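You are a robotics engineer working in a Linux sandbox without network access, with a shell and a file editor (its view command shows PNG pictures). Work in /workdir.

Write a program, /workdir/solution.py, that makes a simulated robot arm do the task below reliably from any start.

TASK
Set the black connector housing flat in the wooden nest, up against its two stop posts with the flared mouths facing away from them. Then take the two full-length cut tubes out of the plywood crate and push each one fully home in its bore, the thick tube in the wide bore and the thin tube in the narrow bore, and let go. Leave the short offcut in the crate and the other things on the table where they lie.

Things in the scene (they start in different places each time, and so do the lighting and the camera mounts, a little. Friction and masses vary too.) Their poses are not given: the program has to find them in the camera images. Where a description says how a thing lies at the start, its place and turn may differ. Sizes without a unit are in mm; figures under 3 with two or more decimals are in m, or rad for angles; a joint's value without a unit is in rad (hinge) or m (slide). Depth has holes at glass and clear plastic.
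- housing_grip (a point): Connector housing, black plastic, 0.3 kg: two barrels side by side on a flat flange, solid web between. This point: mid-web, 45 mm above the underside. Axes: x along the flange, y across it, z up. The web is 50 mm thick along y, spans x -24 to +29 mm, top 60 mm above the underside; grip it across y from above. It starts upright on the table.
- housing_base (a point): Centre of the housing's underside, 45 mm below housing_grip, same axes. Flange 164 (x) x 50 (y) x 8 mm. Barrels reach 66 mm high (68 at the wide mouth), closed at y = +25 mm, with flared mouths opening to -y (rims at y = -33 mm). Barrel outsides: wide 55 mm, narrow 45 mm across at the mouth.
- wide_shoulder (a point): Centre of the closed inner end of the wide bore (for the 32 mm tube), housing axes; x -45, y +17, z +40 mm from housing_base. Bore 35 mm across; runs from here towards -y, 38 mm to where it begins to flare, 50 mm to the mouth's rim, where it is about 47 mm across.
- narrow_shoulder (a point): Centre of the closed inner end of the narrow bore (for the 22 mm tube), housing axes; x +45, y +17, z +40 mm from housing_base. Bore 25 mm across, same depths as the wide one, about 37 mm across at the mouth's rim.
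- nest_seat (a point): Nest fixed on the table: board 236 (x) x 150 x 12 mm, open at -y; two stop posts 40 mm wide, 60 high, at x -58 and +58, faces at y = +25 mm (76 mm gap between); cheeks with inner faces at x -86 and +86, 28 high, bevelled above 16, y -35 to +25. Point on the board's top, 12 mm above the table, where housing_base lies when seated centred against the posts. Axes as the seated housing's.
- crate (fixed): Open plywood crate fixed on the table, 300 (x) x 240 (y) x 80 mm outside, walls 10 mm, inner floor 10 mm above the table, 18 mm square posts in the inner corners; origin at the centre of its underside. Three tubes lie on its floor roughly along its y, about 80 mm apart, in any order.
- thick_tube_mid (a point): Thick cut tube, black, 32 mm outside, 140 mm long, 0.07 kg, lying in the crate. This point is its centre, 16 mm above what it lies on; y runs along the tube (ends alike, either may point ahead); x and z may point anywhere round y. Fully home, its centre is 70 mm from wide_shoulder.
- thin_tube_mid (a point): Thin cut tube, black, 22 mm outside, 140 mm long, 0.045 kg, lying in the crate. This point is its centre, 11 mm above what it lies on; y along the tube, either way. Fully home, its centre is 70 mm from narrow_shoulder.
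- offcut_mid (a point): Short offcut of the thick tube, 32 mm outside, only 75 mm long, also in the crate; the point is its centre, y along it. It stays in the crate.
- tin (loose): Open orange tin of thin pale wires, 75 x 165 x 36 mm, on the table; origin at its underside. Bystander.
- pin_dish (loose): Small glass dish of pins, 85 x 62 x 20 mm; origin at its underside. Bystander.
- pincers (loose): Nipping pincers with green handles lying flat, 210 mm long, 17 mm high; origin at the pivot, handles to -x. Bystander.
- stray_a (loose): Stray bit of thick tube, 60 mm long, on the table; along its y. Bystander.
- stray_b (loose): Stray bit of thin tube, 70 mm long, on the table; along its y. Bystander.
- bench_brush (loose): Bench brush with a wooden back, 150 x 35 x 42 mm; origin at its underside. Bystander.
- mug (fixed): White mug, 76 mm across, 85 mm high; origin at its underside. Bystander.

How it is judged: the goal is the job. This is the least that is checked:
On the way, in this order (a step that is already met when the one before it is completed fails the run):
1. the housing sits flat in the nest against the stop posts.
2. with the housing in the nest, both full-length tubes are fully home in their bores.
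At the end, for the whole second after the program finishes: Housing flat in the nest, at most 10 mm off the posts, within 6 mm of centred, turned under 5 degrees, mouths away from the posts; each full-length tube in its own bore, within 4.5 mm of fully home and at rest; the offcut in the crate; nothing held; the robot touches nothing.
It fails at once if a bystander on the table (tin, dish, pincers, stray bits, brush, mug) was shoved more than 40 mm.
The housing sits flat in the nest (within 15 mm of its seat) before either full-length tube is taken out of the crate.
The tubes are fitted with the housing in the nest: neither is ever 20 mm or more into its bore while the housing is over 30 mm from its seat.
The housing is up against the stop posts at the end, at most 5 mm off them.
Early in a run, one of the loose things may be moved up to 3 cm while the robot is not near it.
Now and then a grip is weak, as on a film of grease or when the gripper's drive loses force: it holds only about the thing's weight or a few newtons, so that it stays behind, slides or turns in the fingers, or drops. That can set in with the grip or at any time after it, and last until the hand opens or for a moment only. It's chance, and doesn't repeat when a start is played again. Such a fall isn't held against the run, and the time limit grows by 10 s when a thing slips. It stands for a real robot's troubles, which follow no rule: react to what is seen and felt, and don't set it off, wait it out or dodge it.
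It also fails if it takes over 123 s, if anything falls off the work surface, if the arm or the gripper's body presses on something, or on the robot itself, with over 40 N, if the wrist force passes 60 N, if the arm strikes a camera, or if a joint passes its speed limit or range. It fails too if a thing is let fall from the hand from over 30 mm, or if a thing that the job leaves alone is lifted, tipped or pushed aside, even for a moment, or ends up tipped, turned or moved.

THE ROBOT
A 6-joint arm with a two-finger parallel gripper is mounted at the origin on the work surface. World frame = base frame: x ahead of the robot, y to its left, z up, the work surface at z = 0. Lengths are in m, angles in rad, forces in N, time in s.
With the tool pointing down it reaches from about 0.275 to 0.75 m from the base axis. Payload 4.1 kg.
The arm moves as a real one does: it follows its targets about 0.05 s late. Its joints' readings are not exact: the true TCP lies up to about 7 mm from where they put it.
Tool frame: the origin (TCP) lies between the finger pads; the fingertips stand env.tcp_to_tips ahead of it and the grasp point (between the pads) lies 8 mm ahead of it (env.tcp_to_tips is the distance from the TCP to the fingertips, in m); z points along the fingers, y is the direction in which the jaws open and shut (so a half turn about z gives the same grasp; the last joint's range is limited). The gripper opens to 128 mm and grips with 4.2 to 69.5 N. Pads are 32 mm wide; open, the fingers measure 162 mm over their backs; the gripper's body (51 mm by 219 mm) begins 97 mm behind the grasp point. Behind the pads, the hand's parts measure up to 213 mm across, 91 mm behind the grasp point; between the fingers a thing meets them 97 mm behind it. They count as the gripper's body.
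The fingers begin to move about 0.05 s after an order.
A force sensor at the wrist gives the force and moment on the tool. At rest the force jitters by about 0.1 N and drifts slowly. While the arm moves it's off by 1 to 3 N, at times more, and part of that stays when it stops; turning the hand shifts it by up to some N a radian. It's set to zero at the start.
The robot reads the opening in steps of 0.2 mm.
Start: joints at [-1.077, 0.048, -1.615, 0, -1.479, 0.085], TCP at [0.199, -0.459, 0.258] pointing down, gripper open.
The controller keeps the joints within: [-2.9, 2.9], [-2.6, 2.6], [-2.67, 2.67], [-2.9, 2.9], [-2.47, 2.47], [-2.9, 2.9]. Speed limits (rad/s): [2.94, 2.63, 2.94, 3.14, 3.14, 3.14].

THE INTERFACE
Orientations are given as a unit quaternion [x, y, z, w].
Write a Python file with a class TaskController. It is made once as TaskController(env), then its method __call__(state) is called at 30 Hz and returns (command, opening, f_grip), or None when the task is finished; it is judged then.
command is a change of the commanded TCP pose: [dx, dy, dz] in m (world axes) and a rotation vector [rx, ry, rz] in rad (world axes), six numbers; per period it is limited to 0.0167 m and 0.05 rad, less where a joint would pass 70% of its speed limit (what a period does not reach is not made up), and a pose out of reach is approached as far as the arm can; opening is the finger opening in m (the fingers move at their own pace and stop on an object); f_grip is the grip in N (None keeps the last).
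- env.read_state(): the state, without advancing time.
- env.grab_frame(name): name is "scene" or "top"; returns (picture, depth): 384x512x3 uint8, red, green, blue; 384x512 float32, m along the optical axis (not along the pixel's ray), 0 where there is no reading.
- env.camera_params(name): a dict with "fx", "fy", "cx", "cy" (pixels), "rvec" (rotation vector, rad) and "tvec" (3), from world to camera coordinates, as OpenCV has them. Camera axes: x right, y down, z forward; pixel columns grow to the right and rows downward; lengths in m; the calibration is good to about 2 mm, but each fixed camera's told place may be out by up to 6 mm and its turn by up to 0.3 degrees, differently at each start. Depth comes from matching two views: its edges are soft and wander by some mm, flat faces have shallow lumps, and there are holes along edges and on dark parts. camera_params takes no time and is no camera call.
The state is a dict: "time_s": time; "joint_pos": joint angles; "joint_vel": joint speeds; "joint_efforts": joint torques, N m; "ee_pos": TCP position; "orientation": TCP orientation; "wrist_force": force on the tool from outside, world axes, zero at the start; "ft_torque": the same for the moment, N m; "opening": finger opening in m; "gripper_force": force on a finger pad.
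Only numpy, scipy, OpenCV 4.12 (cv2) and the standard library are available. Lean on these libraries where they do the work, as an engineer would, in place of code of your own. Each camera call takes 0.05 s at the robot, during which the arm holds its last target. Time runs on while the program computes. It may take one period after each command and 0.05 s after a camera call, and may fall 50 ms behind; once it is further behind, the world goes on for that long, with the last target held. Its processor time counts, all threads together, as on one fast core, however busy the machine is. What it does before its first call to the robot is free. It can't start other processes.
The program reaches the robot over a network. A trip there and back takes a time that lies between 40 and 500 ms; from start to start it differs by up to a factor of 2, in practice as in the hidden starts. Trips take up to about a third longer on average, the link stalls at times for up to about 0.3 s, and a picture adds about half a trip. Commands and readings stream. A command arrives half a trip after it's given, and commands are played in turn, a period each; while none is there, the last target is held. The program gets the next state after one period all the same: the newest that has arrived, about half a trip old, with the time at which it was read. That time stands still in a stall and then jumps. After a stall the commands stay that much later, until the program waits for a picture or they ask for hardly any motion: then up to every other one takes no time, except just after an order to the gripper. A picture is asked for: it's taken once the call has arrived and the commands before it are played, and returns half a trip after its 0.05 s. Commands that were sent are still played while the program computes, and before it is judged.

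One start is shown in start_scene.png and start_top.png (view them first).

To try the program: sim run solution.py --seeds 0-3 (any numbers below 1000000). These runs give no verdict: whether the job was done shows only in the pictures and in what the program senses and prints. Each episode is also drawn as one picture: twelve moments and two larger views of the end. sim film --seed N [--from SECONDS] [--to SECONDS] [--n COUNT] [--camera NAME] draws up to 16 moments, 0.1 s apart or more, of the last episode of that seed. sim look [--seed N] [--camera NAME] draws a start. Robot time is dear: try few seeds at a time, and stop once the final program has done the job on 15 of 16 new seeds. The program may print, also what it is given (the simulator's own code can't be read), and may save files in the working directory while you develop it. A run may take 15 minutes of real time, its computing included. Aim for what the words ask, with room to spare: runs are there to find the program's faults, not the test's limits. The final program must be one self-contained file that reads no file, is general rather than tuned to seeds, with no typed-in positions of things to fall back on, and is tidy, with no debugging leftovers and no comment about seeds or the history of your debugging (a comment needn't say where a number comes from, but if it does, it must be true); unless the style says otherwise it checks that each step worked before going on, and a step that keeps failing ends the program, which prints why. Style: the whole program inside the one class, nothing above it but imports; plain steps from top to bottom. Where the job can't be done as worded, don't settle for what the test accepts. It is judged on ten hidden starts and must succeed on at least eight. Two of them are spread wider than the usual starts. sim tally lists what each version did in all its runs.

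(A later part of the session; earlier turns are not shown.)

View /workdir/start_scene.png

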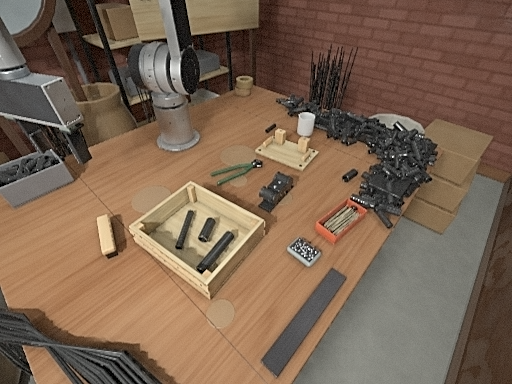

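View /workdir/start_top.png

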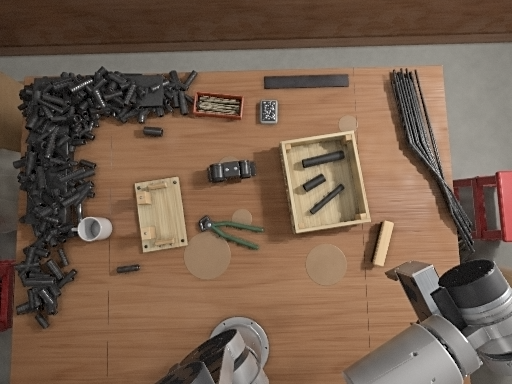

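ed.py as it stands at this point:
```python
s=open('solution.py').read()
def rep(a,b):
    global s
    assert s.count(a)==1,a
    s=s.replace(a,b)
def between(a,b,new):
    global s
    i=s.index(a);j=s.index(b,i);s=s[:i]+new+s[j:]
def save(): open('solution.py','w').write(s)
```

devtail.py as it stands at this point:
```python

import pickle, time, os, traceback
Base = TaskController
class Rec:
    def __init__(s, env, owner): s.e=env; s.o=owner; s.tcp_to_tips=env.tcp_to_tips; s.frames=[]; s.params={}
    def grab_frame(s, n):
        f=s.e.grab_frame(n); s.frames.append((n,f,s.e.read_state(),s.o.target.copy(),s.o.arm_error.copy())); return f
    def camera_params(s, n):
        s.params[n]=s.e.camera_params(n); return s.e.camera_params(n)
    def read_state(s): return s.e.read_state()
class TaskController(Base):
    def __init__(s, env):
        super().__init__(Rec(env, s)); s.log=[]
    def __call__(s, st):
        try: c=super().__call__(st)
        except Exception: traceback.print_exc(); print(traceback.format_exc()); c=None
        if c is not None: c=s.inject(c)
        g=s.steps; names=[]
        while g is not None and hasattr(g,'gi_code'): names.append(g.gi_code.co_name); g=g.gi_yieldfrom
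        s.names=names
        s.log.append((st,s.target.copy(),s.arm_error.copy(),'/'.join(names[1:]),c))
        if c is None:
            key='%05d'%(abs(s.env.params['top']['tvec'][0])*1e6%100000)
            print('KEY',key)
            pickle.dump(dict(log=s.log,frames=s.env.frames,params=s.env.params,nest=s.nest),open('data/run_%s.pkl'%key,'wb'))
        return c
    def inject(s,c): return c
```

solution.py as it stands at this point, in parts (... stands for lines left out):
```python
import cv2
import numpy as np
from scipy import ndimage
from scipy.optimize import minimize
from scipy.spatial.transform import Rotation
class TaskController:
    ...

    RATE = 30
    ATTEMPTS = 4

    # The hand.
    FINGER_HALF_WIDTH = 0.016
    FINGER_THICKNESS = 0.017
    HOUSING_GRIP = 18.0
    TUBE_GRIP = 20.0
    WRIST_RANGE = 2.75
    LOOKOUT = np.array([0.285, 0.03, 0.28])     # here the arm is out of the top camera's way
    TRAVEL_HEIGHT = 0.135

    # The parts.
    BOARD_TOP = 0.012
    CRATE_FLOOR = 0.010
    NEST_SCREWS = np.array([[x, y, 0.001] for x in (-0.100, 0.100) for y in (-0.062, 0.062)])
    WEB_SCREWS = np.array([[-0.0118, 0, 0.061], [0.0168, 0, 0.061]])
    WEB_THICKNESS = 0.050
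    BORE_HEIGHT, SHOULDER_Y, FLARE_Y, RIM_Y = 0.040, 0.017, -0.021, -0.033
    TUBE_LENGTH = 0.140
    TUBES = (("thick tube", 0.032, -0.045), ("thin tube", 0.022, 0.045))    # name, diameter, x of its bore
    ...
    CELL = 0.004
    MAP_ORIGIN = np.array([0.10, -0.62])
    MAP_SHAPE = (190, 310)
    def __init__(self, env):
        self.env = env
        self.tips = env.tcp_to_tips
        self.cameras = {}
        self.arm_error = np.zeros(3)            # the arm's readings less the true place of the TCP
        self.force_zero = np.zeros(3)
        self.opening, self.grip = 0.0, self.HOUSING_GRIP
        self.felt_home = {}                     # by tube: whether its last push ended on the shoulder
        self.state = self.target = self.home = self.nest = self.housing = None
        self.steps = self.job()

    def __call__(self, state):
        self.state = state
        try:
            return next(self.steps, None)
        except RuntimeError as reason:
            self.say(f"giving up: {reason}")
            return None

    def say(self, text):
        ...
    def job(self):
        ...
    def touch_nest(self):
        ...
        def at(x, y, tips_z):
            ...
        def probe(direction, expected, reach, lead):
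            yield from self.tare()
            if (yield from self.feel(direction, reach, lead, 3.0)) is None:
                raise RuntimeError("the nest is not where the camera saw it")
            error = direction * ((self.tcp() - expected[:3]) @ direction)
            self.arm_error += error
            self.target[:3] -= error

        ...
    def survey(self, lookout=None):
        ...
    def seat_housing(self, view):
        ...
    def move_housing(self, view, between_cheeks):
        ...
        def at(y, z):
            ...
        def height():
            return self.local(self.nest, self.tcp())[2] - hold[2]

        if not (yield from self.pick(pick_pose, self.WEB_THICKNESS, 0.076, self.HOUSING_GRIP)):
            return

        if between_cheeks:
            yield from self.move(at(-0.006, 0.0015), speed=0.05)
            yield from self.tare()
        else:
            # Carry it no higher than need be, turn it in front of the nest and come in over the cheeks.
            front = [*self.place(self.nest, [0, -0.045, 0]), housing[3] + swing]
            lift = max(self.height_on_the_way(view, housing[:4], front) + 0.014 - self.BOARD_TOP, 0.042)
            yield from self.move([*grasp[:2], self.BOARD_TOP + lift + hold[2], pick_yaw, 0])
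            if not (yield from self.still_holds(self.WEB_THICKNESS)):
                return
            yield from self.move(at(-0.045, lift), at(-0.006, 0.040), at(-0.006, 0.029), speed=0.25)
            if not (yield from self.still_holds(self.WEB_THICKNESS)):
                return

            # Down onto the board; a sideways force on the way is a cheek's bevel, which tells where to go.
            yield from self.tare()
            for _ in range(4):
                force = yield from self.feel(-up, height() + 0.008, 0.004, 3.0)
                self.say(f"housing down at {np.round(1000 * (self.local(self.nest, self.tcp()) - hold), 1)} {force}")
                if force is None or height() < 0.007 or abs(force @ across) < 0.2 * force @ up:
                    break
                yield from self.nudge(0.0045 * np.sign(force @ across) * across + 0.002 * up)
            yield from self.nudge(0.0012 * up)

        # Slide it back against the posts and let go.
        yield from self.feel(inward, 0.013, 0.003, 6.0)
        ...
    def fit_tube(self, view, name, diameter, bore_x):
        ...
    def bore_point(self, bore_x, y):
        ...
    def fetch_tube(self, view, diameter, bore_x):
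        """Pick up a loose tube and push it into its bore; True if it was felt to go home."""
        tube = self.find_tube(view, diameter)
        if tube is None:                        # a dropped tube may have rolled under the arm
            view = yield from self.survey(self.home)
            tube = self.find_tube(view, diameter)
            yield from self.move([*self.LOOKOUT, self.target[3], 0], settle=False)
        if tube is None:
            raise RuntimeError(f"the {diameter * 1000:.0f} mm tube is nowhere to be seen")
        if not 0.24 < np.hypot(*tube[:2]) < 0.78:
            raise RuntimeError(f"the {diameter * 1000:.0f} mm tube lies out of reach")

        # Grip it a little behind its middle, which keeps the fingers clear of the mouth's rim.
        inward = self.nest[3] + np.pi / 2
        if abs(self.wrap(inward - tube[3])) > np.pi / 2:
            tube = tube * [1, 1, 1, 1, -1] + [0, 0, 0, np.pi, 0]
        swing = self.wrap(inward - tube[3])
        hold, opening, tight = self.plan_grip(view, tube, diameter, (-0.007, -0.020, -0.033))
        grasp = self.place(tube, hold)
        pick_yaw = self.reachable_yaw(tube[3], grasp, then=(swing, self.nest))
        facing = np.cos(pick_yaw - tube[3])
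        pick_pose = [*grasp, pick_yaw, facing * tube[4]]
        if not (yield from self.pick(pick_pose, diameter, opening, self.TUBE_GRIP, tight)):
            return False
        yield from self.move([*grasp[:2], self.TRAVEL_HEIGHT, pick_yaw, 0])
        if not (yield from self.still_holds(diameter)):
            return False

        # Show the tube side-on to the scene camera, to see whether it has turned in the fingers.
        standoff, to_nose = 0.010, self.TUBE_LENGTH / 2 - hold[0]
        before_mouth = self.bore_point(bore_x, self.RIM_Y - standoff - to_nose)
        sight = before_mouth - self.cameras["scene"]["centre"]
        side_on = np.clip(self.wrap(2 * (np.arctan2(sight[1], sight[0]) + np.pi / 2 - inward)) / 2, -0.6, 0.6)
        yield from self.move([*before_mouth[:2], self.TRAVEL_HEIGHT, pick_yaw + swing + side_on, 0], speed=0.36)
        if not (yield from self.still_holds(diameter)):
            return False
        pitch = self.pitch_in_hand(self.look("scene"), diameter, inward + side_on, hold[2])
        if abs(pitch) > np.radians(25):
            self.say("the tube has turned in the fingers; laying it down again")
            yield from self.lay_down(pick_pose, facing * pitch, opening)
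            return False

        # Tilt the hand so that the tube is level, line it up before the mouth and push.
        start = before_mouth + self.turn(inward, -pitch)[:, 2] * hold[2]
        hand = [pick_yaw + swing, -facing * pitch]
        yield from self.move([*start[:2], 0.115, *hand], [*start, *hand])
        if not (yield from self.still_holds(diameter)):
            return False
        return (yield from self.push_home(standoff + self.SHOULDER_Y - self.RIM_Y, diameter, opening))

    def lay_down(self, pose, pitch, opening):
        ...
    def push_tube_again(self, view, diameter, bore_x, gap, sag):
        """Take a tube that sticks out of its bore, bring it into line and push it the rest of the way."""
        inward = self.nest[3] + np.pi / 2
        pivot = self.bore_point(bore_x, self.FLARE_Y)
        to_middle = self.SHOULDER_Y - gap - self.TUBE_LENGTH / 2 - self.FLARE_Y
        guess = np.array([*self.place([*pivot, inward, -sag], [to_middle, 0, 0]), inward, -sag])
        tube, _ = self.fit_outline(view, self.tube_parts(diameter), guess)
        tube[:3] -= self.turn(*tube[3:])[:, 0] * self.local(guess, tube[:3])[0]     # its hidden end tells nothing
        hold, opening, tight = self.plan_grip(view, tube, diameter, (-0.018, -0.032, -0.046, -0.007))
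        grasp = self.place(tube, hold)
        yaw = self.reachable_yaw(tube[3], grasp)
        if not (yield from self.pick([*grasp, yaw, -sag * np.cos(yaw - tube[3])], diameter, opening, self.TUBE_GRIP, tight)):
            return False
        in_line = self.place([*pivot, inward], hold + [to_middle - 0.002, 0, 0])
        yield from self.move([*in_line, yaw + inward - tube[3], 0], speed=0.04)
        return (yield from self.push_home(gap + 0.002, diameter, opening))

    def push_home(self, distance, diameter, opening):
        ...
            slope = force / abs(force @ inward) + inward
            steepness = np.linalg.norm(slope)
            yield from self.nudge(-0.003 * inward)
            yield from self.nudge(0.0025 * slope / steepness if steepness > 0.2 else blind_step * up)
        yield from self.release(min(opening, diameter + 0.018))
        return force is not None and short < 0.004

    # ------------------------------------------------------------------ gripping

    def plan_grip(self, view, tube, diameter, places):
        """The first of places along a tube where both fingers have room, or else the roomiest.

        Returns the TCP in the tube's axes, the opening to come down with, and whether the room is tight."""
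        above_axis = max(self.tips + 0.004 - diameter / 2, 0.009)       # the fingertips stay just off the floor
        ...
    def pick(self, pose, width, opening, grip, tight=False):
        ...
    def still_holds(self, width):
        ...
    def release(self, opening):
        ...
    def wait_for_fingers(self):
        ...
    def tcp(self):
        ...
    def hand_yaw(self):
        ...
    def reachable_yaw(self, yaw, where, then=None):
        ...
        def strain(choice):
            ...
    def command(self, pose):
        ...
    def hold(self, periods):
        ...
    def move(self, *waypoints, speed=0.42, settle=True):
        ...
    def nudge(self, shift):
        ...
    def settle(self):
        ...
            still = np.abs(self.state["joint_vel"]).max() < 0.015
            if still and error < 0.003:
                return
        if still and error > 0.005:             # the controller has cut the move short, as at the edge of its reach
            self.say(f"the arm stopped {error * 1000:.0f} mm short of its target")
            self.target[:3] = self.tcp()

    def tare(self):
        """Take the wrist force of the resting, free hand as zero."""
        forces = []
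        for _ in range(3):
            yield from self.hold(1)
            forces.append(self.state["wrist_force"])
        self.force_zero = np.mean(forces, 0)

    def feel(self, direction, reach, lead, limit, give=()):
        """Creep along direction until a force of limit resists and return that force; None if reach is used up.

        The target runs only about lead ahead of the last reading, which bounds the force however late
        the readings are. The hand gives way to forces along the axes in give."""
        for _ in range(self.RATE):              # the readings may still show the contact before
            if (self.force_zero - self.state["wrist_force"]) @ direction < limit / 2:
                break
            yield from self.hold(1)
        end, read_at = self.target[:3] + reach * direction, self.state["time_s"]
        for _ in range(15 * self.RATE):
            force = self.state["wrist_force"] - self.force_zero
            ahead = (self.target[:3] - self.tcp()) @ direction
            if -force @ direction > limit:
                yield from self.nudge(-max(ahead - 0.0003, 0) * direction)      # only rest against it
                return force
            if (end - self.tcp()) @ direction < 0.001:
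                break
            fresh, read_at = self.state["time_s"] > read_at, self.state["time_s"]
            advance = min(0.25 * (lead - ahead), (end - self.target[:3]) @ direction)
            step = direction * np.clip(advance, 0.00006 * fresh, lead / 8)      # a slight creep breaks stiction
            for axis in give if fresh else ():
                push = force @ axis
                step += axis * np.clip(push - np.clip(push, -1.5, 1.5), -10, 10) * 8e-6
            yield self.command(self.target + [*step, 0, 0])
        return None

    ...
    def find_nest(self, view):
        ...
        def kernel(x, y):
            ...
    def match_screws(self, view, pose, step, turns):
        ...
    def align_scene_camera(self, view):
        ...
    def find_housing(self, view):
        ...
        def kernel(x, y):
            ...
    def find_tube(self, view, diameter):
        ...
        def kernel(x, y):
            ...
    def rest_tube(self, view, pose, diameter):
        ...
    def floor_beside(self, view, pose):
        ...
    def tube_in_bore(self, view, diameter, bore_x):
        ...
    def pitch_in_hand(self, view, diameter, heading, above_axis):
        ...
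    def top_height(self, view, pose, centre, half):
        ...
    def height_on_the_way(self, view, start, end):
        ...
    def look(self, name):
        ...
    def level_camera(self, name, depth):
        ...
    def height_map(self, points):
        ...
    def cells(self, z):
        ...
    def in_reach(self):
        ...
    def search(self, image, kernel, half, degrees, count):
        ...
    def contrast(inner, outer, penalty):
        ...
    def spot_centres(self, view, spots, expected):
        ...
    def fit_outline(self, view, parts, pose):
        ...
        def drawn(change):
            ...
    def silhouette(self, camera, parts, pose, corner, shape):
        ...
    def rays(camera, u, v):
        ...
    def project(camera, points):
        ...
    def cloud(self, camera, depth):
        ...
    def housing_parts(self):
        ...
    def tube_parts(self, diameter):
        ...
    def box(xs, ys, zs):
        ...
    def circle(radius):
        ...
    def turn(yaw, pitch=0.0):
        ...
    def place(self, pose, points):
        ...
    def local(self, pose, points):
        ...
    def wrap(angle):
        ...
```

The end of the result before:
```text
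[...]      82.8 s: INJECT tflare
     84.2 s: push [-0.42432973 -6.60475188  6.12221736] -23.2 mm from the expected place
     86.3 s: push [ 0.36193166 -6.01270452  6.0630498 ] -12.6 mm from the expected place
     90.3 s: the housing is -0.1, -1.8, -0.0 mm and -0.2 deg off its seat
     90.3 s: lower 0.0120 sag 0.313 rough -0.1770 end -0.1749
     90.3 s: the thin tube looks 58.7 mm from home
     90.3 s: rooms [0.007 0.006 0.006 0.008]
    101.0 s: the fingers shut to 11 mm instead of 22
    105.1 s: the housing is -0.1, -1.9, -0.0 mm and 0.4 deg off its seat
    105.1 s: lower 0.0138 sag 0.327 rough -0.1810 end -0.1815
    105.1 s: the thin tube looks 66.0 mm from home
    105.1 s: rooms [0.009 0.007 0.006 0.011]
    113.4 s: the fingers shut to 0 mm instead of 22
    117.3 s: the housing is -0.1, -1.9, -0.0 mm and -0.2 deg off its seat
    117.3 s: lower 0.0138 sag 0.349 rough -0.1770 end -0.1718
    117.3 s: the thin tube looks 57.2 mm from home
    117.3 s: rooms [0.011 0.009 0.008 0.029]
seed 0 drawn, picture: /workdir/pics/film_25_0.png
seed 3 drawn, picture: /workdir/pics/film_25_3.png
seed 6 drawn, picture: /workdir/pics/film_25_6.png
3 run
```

```bash
cd /workdir; sed -i "s/        if c is None:/        if c is None or (st['time_s']>121.5 and not s.__dict__.get('saved')):\n            s.saved=1/" devtail.py
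cat solution.py devtail.py > dev.py; cat >> dev.py <<'E'
    TUBES=Base.TUBES[::-1]; TUBE_GRIP=50.
    def push_home(s,distance,diameter,opening):
        across, inward, up = s.turn(s.nest[3]).T
        p0=s.target+[*(inward*.006),0,0]
        for dx,dz in [(0,z) for z in (0,2,3,4,5.5,-2,-3,-4,-5.5)]+[(3,0),(-3,0),(5,0),(-5,0)]:
            yield from s.move(p0+[*((across*dx+up*dz)*1e-3),0,0]); yield from s.hold(6); yield from s.tare()
            i=len(s.log)
            f=yield from s.feel(inward,.027,.005,6.)
            P=np.array([s.local(s.nest,l[0]['ee_pos']-l[2]) for l in s.log[i:]])*1e3;F=np.array([(l[0]['wrist_force']-s.force_zero)@s.turn(s.nest[3]) for l in s.log[i:]])
            print(dx,dz,P[-1].round(1),*['%d:%s'%(y+75,F[m].mean(0).round(1)) for y in range(-112,-86,3) if (m:=(P[:,1]>y)&(P[:,1]<y+3)).any() and abs(F[m].mean(0)).max()>.5])
            yield from s.nudge(inward*((p0[:3]-s.target[:3])@inward))
        raise RuntimeError('end')
E
sim run dev.py --seeds 7 | grep -v raised
```

```text
seed 7: ran (95.68 s, 0.75 s of it while the program computed)
  peaks (forces smoothed over 0.04 s; joint_speed as a share of its limit): {'wrist_N': 22.2, 'joint_speed': 0.55}
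  printed:
     16.2 s: touched the nest; the arm reads [9.4 4.4 2.8] mm off the camera
     19.0 s: the housing is 26.5, -190.4, -12.0 mm and -136.2 deg off its seat
     33.9 s: housing down at [ 0.  -6.   0.2] [-1.17747734  0.01093368  3.01444711]
     35.6 s: housing back at [ 0.  -0.3  1.9]
     39.0 s: the housing is -1.6, -1.8, -0.0 mm and 0.0 deg off its seat
     39.0 s: tube at [ 0.515 -0.305  0.021  1.452  0.   ], [np.float64(0.59), np.float64(0.29), np.float64(0.61)]
     39.0 s: rooms [0.056 0.079 0.09 ]
     48.4 s: in hand -1 deg drop 0.006 support 56 of 99
    0 0 [ 43.4 -88.1  52.5]
    0 2 [ 43.4 -88.2  54.5] -25:[ 0.3 -1.1  0.2] -22:[ 0.8 -0.8 -1.4] -19:[ 1.  -1.2 -1.7] -16:[ 0.9 -1.3 -1.9]
    0 3 [ 43.4 -96.8  55.4] -25:[ 0.7 -4.   0.2] -22:[  1.  -15.2   1.1]
    0 4 [ 43.2 -97.1  56.2] -25:[ 0.3 -8.7 -0.2]
    0 5.5 [ 43.2 -97.2  57.7] -28:[-0.  -1.3 -0.7] -25:[  0.5 -10.   -2.1]
    0 -2 [ 43.5 -88.3  50.6] -25:[ 0.2 -0.8  0.1] -22:[-0.1 -0.5  1.1] -19:[-0.2 -0.8  1.4] -16:[-0.1 -1.   1.8]
    0 -3 [ 43.2 -98.1  49.5] -25:[-0.3 -8.8  1.5]
    0 -4 [ 43.4 -98.7  48.6] -25:[  0.3 -10.4   2.1]
    0 -5.5 [ 43.5 -99.1  47.3] -28:[ 0.  -0.8  0.7] -25:[ -0.4 -11.6   4.4]
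    3 0 [ 46.2 -96.9  52.4] -25:[ 0.1 -4.6  0.2] -22:[ -0.2 -15.2   2. ]
    -3 0 [ 40.5 -94.   52.4] -25:[ 0.2 -1.6 -0. ] -22:[ 1.  -7.9  0.5] -19:[ 1.1 -0.  -0.2]
    5 0 [ 48.  -97.   52.4] -28:[-1.6 -1.9  0.2] -25:[ -1.8 -10.3   1.1]
    -5 0 [ 38.8 -97.1  52.6] -28:[ 1.  -1.3  0.1] -25:[ 2.5 -9.   0.7]
     94.2 s: giving up: end
    KEY 78280
seed 7 drawn, picture: /workdir/pics/film_26_7.png
1 run
```

```bash
cd /workdir; cat > t8.py <<'E'
import pickle,numpy as np,sys,itertools
from scipy.spatial.transform import Rotation as R
np.set_printoptions(precision=2,suppress=True,linewidth=220,floatmode='fixed',sign=' ')
for k in sys.argv[1:]:
  d=pickle.load(open('data/run_%s.pkl'%k,'rb'));n=d['nest'];A=R.from_euler('z',n[3]).as_matrix();L=d['log']
  W=np.array([np.r_[l[0]['wrist_force']@A,l[0]['ft_torque']@A] for l in L])
  for on,g in itertools.groupby(range(len(L)),lambda i:('push_home' in L[i][3] or 'probe' in L[i][3]) and 'feel' in L[i][3]):
    if on:
        g=list(g)
        if 'tare' in L[g[0]-1][3]: z=W[g[0]-3:g[0]].mean(0)
        w=W[g]-z;P=(L[g[-1]][0]['ee_pos']-L[g[-1]][2]-n[:3])@A*1e3
        if w[:,1].min()>-6: continue
        i=np.argmax(w[:,1]<-6);ry=.017 if 'probe' in L[g[0]][3] else .077
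        print(k,'%.0fs'%L[g[0]][0]['time_s'],P.round(1),*['%s x%.0f z%.0f |'%(u[:3],1e3*(u[5]+ry*u[0])/u[1],1e3*(ry*u[2]-u[3])/u[1]) for u in(w[i],w[-4:].mean(0))])
E
python3 t8.py 78280 94206
```

```text
78280 13s [-55.10  12.30  54.00] [ 0.53 -7.09  3.02] x-1 z-206 | [  0.27 -13.84   5.12] x-2 z-209 |
78280 59s [ 43.40 -96.80  55.40] [ 1.02 -9.00  0.08] x-4 z-215 | [  0.90 -15.30   1.40] x-3 z-220 |
78280 62s [ 43.20 -97.10  56.20] [ 0.35 -6.34 -0.86] x-1 z-217 | [  0.31 -15.77   0.30] x-3 z-218 |
78280 65s [ 43.20 -97.20  57.70] [ 0.23 -8.36 -2.26] x-1 z-215 | [  0.61 -15.88  -1.97] x-3 z-218 |
78280 72s [ 43.20 -98.10  49.50] [-0.21 -6.66  1.17] x-2 z-246 | [ -0.71 -13.53   2.65] x-2 z-241 |
78280 75s [ 43.40 -98.70  48.60] [ 0.57 -7.07  1.29] x-6 z-230 | [  0.30 -15.09   3.05] x-4 z-236 |
78280 78s [ 43.50 -99.10  47.30] [-0.30 -6.79  3.37] x-2 z-235 | [ -0.40 -15.46   5.61] x-3 z-236 |
78280 81s [ 46.20 -96.90  52.40] [ 0.44 -6.69  0.44] x4 z-212 | [ -0.22 -15.10   2.25] x6 z-222 |
78280 84s [ 40.50 -94.00  52.40] [ 0.76 -7.32  0.28] x-15 z-220 | [ 1.09  0.65  0.00] x5 z-144 |
78280 88s [ 48.00 -97.00  52.40] [-1.33 -8.82  0.48] x3 z-226 | [ -2.07 -16.72   2.15] x7 z-230 |
78280 92s [ 38.80 -97.10  52.60] [ 3.08 -7.37 -0.21] x-13 z-225 | [  2.82 -15.09   1.61] x-11 z-229 |
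94206 15s [-55.00   9.60  54.00] [ 1.36 -6.19  1.92] x-9 z-216 | [  1.72 -13.80   5.61] x-8 z-212 |
94206 52s [-44.60 -56.10  48.70] [ 2.05 -7.75  0.05] x-8 z-210 | [  3.71 -20.34   1.71] x-13 z-224 |
94206 96s [ 45.20 -62.00  52.00] [ 0.64 -6.28 -0.21] x-8 z-222 | [  0.78 -19.96   2.64] x-5 z-232 |
```

```bash
cd /workdir; python3 - <<'E'
from ed import *
rep("TUBE_GRIP = 20.0","TUBE_GRIP = 25.0")
rep("    HOUSING_GRIP =","    SENSOR_TO_TCP = 0.216                       # from the point that the wrist's moments are taken about\n    HOUSING_GRIP =")
rep("        self.force_zero = np.zeros(3)\n","        self.wrench = np.zeros(6)               # force and moment at the wrist, smoothed\n        self.wrench_zero = np.zeros(6)\n")
rep("        self.state = state\n","        self.state = state\n        self.wrench = 0.6 * self.wrench + 0.4 * np.r_[state[\"wrist_force\"], state[\"ft_torque\"]]\n")
between("    def tare","    def feel",'''    def tare(self):
        """Take the force and moment on the resting, free hand as zero."""
        yield from self.hold(4)
        self.wrench_zero = self.wrench

    def force(self):
        return self.state["wrist_force"] - self.wrench_zero[:3]

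''')
rep('''(self.force_zero - self.state["wrist_force"]) @ direction''','-self.force() @ direction')
rep('''self.state["wrist_force"] - self.force_zero''','self.force()')
between("    def push_home","    # ------------------------------------------------------------------ gripping",'''    def push_home(self, bore_x, distance, diameter, opening):
        """Push the held tube, distance from home, along its bore and let go; True if it stopped where home is."""
        across, inward, up = self.turn(self.nest[3]).T
        home = self.target[:3] + distance * inward
        sensor = self.target[:3] + self.SENSOR_TO_TCP * self.turn(*self.target[3:])[:, 2]
        sensor_to_nose = self.bore_point(bore_x, self.SHOULDER_Y - distance) - sensor
        at_rim = self.bore_point(bore_x, self.RIM_Y - self.FINGER_HALF_WIDTH - 0.0015)
        farthest = min(home @ inward + 0.0095, at_rim @ inward)
        yield from self.tare()
        for _ in range(7):
            stop = yield from self.feel(inward, farthest - self.target[:3] @ inward, 0.007, 6.0, give=[across, up])
            short = (home - self.tcp()) @ inward
            self.say(f"push {stop} {-short * 1000:.1f} mm from the expected place")
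            if stop is None or short < 0.018:
                break
            # Caught at the mouth. The moment about the nose tells on which side; back off and move away from it.
            force, moment = np.split(self.wrench - self.wrench_zero, 2)
            side = np.cross(force, moment - np.cross(sensor_to_nose, force))
            side -= inward * (side @ inward)
            self.say(f"side {np.round(1e3 * side @ self.turn(self.nest[3]) / (force @ force))}")
            if -force @ inward > 3.0:
                yield from self.nudge(-0.003 * inward)
                yield from self.nudge(-0.0026 * side / np.linalg.norm(side))
        yield from self.release(min(opening, diameter + 0.018))
        return stop is not None and short < 0.004

''')
rep("self.push_home(standoff","self.push_home(bore_x, standoff")
rep("self.push_home(gap + 0.002","self.push_home(bore_x, gap + 0.002")
rep("(-0.018, -0.032, -0.046, -0.007))","[x for x in (-0.018, -0.032, -0.046, -0.007, 0.012, 0.028)\n                                                                     if x < gap - 0.009])")
rep('''        yield from self.tare()
        yield from self.feel(np.array([0, 0, -1.0])''','''        self.grip = self.TUBE_GRIP / 3
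        yield from self.tare()
        yield from self.feel(np.array([0, 0, -1.0])''')
rep('''            yield from self.nudge(0.0012 * up)
''','''            yield from self.nudge(0.0012 * up)
            if not (yield from self.still_holds(self.WEB_THICKNESS)):
                return
''')
save()
E
cat >> inj.py <<'E'
    def job(s):
        yield from Base.job(s)
        across, inward, up = s.turn(s.nest[3]).T
        s.opening=0
        for n,dm,bx in s.TUBES:
            if s.state['time_s']>114: return
            p=s.bore_point(bx,-.123-.016-.012)+[0,0,.001];yaw=s.reachable_yaw(s.nest[3]+np.pi/2,p)
            yield from s.move([*p[:2],.1,yaw,0],[*p,yaw,0]);yield from s.tare();i=len(s.log)
            yield from s.feel(inward,.02,.002,8.)
            P=np.array([s.local(s.nest,l[0]['ee_pos']-l[2]) for l in s.log[i:]])*1e3;F=np.array([(l[0]['wrist_force']-s.wrench_zero[:3])@inward for l in s.log[i:]])
            print('PROBE',n,*['%.1f:%.1f'%(y+16,F[m].mean()) for y in np.arange(-146,-132,.5) if (m:=(P[:,1]>y)&(P[:,1]<y+.5)).any()])
            yield from s.nudge(-.005*inward);yield from s.move([*s.target[:2],.1,yaw,0],settle=False)
E
cat solution.py devtail.py inj.py > dev.py; echo "PLAN={'86589':['toff'],'78280':['tflare'],'76009':[]}" >> dev.py;  sim run dev.py --seeds 0,7,4 | grep -v raised
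```

```text
seed 0: ran (105.97 s, 1.27 s of it while the program computed)
  peaks (forces smoothed over 0.04 s; joint_speed as a share of its limit): {'wrist_N': 25.06, 'joint_speed': 0.57}
  printed:
     19.5 s: touched the nest; the arm reads [-4.2  3.6  2.3] mm off the camera
     22.4 s: the housing is 147.7, -237.9, -12.0 mm and -109.8 deg off its seat
     37.7 s: housing down at [ 0.1 -6.2 -0.6] [-1.12752136 -0.18006122  3.06868597]
     39.8 s: housing back at [-0.2 -0.   0.7]
     43.3 s: the housing is -3.6, -2.2, -0.0 mm and 0.3 deg off its seat
     43.3 s: tube at [ 0.43  -0.291  0.026  1.466  0.   ], [np.float64(0.18), np.float64(0.56), np.float64(0.19)]
     43.3 s: rooms [0.092 0.086 0.081]
     53.3 s: in hand 0 deg drop 0.006 support 66 of 118
     60.6 s: push [ 2.10794815 -7.45072824 -0.37580678] 4.2 mm from the expected place
     64.4 s: the housing is -3.7, -1.5, -0.0 mm and 0.7 deg off its seat
     64.4 s: lower 0.0025 sag 0.037 rough -0.1250 end -0.1261
     64.4 s: the thick tube looks 3.2 mm from home
     64.4 s: tube at [ 0.352 -0.279  0.021  1.322  0.   ], [np.float64(0.55), np.float64(0.55), np.float64(0.58)]
     64.4 s: rooms [0.065 0.065 0.059]
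     74.1 s: INJECT toff
     74.3 s: in hand 1 deg drop 0.013 support 48 of 75
     78.9 s: push [-0.48876132 -6.58307272  4.52060062] -37.2 mm from the expected place
     78.9 s: side [ -5.   0. -12.]
     81.1 s: push [ 0.7506191  -8.08882339  3.08193942] -33.2 mm from the expected place
     81.1 s: side [ 3.  0. -8.]
     85.4 s: push [  0.17672516 -11.0377004    0.62934068] 6.2 mm from the expected place
     86.1 s: INJECT toff_
     89.2 s: the housing is -3.6, -1.5, -0.0 mm and 0.3 deg off its seat
     89.2 s: lower 0.0022 sag 0.102 rough -0.1210 end -0.1246
     89.2 s: the thin tube looks 2.3 mm from home
     89.2 s: lower 0.0001 sag 0.052 rough -0.1230 end -0.1258
     89.2 s: the thick tube looks 3.0 mm from home
     89.2 s: done
    PROBE thick tube -130.0:-0.0 -129.5:0.1 -129.0:0.1 -128.5:0.0 -128.0:0.2 -127.5:-0.2 -127.0:-0.6 -126.5:-1.9 -126.0:-2.5 -125.5:-9.3
    PROBE thin tube -130.0:-0.2 -129.5:-0.2 -129.0:-0.2 -128.5:-0.2 -128.0:-0.1 -127.5:-0.1 -127.0:-0.1 -126.5:-0.0 -126.0:-0.0 -125.5:-0.1 -125.0:-0.1 -124.5:-1.2 -124.0:-8.2
    KEY 86589
seed 7: ran (108.97 s, 1.43 s of it while the program computed)
  peaks (forces smoothed over 0.04 s; joint_speed as a share of its limit): {'wrist_N': 24.89, 'joint_speed': 0.55}
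  printed:
     16.4 s: touched the nest; the arm reads [9.4 4.4 2.8] mm off the camera
     19.2 s: the housing is 26.5, -190.5, -12.0 mm and -136.6 deg off its seat
     34.1 s: housing down at [ 0.2 -6.   0. ] [-1.23312436  0.32992552  3.05465519]
     35.8 s: housing back at [-0.  -0.3  1.3]
     39.3 s: the housing is -1.8, -1.6, -0.0 mm and -0.6 deg off its seat
     39.3 s: tube at [ 0.591 -0.312  0.026  1.551  0.   ], [np.float64(0.13), np.float64(0.57), np.float64(0.57)]
     39.3 s: rooms [0.077 0.077 0.077]
     48.7 s: in hand -1 deg drop 0.004 support 76 of 140
     55.0 s: push [ 1.29744145 -7.59299145 -0.73576892] 3.0 mm from the expected place
     58.7 s: the housing is -1.8, -1.4, -0.0 mm and 0.5 deg off its seat
     58.7 s: lower 0.0015 sag 0.084 rough -0.1210 end -0.1243
     58.7 s: the thick tube looks 1.8 mm from home
     58.7 s: tube at [ 0.515 -0.305  0.021  1.447  0.   ], [np.float64(0.59), np.float64(0.07), np.float64(0.01)]
     58.7 s: rooms [0.05  0.079 0.233]
     67.9 s: in hand -2 deg drop 0.006 support 57 of 96
     71.3 s: INJECT tflare
     72.6 s: push [-0.03676076 -7.08855305  7.85921063] -23.3 mm from the expected place
     72.6 s: side [  1.   0. -33.]
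     74.8 s: push [ 0.33593563 -6.86645891  5.53922562] -9.9 mm from the expected place
     78.7 s: the housing is -1.8, -1.5, -0.0 mm and 0.7 deg off its seat
     78.7 s: lower 0.0115 sag 0.247 rough -0.1670 end -0.1687
     78.7 s: the thin tube looks 49.9 mm from home
     78.7 s: rooms [0.109 0.157 0.189 0.1   0.099 0.099]
     89.9 s: push [ 0.79249202 -7.17870297  0.66620388] 0.4 mm from the expected place
     93.7 s: the housing is -1.8, -1.5, -0.0 mm and -0.3 deg off its seat
     93.7 s: lower 0.0066 sag 0.116 rough -0.1250 end -0.1218
     93.7 s: the thin tube looks -0.3 mm from home
     93.7 s: lower 0.0022 sag 0.084 rough -0.1230 end -0.1243
     93.7 s: the thick tube looks 1.8 mm from home
     93.7 s: done
    PROBE thick tube -130.0:-0.3 -129.5:-0.3 -129.0:-0.0 -128.5:-0.1 -128.0:-0.2 -127.5:-0.2 -127.0:-0.2 -126.5:-0.1 -126.0:-1.1 -125.5:-8.9
    PROBE thin tube -130.0:-0.3 -129.5:-0.1 -129.0:-0.1 -128.5:-0.1 -128.0:0.1 -127.5:-0.1 -127.0:-0.1 -126.5:-0.2 -126.0:-0.2 -125.5:-0.1 -125.0:-1.0 -124.5:-7.7
    KEY 78280
seed 4: ran (101.12 s, 1.23 s of it while the program computed)
  peaks (forces smoothed over 0.04 s; joint_speed as a share of its limit): {'wrist_N': 24.65, 'joint_speed': 0.55}
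  printed:
     18.8 s: touched the nest; the arm reads [1.8 3.8 2.7] mm off the camera
     21.6 s: the housing is 48.7, -211.6, -12.0 mm and -123.8 deg off its seat
     35.8 s: housing down at [ 0.9 -5.9 12.2] [1.13862728 0.81423719 3.21748282]
     38.3 s: housing down at [ 4.6 -5.9  3.3] [-1.54763701  0.56966665  3.42468372]
     40.3 s: housing back at [ 4.5 -0.   6. ]
     44.0 s: the housing is -0.2, -1.4, -0.0 mm and 0.2 deg off its seat
     44.0 s: tube at [ 0.439 -0.166  0.026  1.372  0.   ], [np.float64(0.16), np.float64(0.58), np.float64(0.15)]
     44.0 s: rooms [0.064 0.063 0.063]
     52.8 s: in hand -1 deg drop 0.007 support 78 of 142
     60.6 s: push [ 2.27399309 -7.31829294 -0.19788134] 2.8 mm from the expected place
     64.4 s: the housing is -0.3, -1.5, -0.0 mm and 0.5 deg off its seat
     64.4 s: lower 0.0022 sag 0.068 rough -0.1210 end -0.1256
     64.4 s: the thick tube looks 2.9 mm from home
     64.4 s: tube at [ 0.596 -0.182  0.021  1.494  0.   ], [np.float64(0.6), np.float64(0.51), np.float64(0.61)]
     64.4 s: rooms [0.074 0.074 0.073]
     73.3 s: in hand 1 deg drop 0.007 support 59 of 106
     80.5 s: push [ 1.03979389 -9.32755118  0.22668932] -2.1 mm from the expected place
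     84.4 s: the housing is -0.3, -1.5, -0.0 mm and 0.3 deg off its seat
     84.4 s: lower 0.0095 sag 0.116 rough -0.1210 end -0.1243
     84.4 s: the thin tube looks 2.2 mm from home
     84.4 s: lower 0.0024 sag 0.056 rough -0.1270 end -0.1254
     84.4 s: the thick tube looks 2.6 mm from home
     84.4 s: done
    PROBE thick tube -130.0:-0.1 -129.5:-0.1 -129.0:-0.1 -128.5:-0.2 -128.0:-0.3 -127.5:-0.2 -127.0:-0.2 -126.5:-0.2 -126.0:-1.7 -125.5:-8.3
    PROBE thin tube -130.0:-0.1 -129.5:-0.1 -129.0:-0.1 -128.5:-0.1 -128.0:-0.1 -127.5:-0.2 -127.0:-0.1 -126.5:-0.2 -126.0:-0.0 -125.5:-0.2 -125.0:-0.6 -124.5:-1.1 -124.0:-5.3 -123.5:-10.3
    KEY 76009
seed 0 drawn, picture: /workdir/pics/film_29_0.png
seed 4 drawn, picture: /workdir/pics/film_29_4.png
seed 7 drawn, picture: /workdir/pics/film_29_7.png
3 run
```

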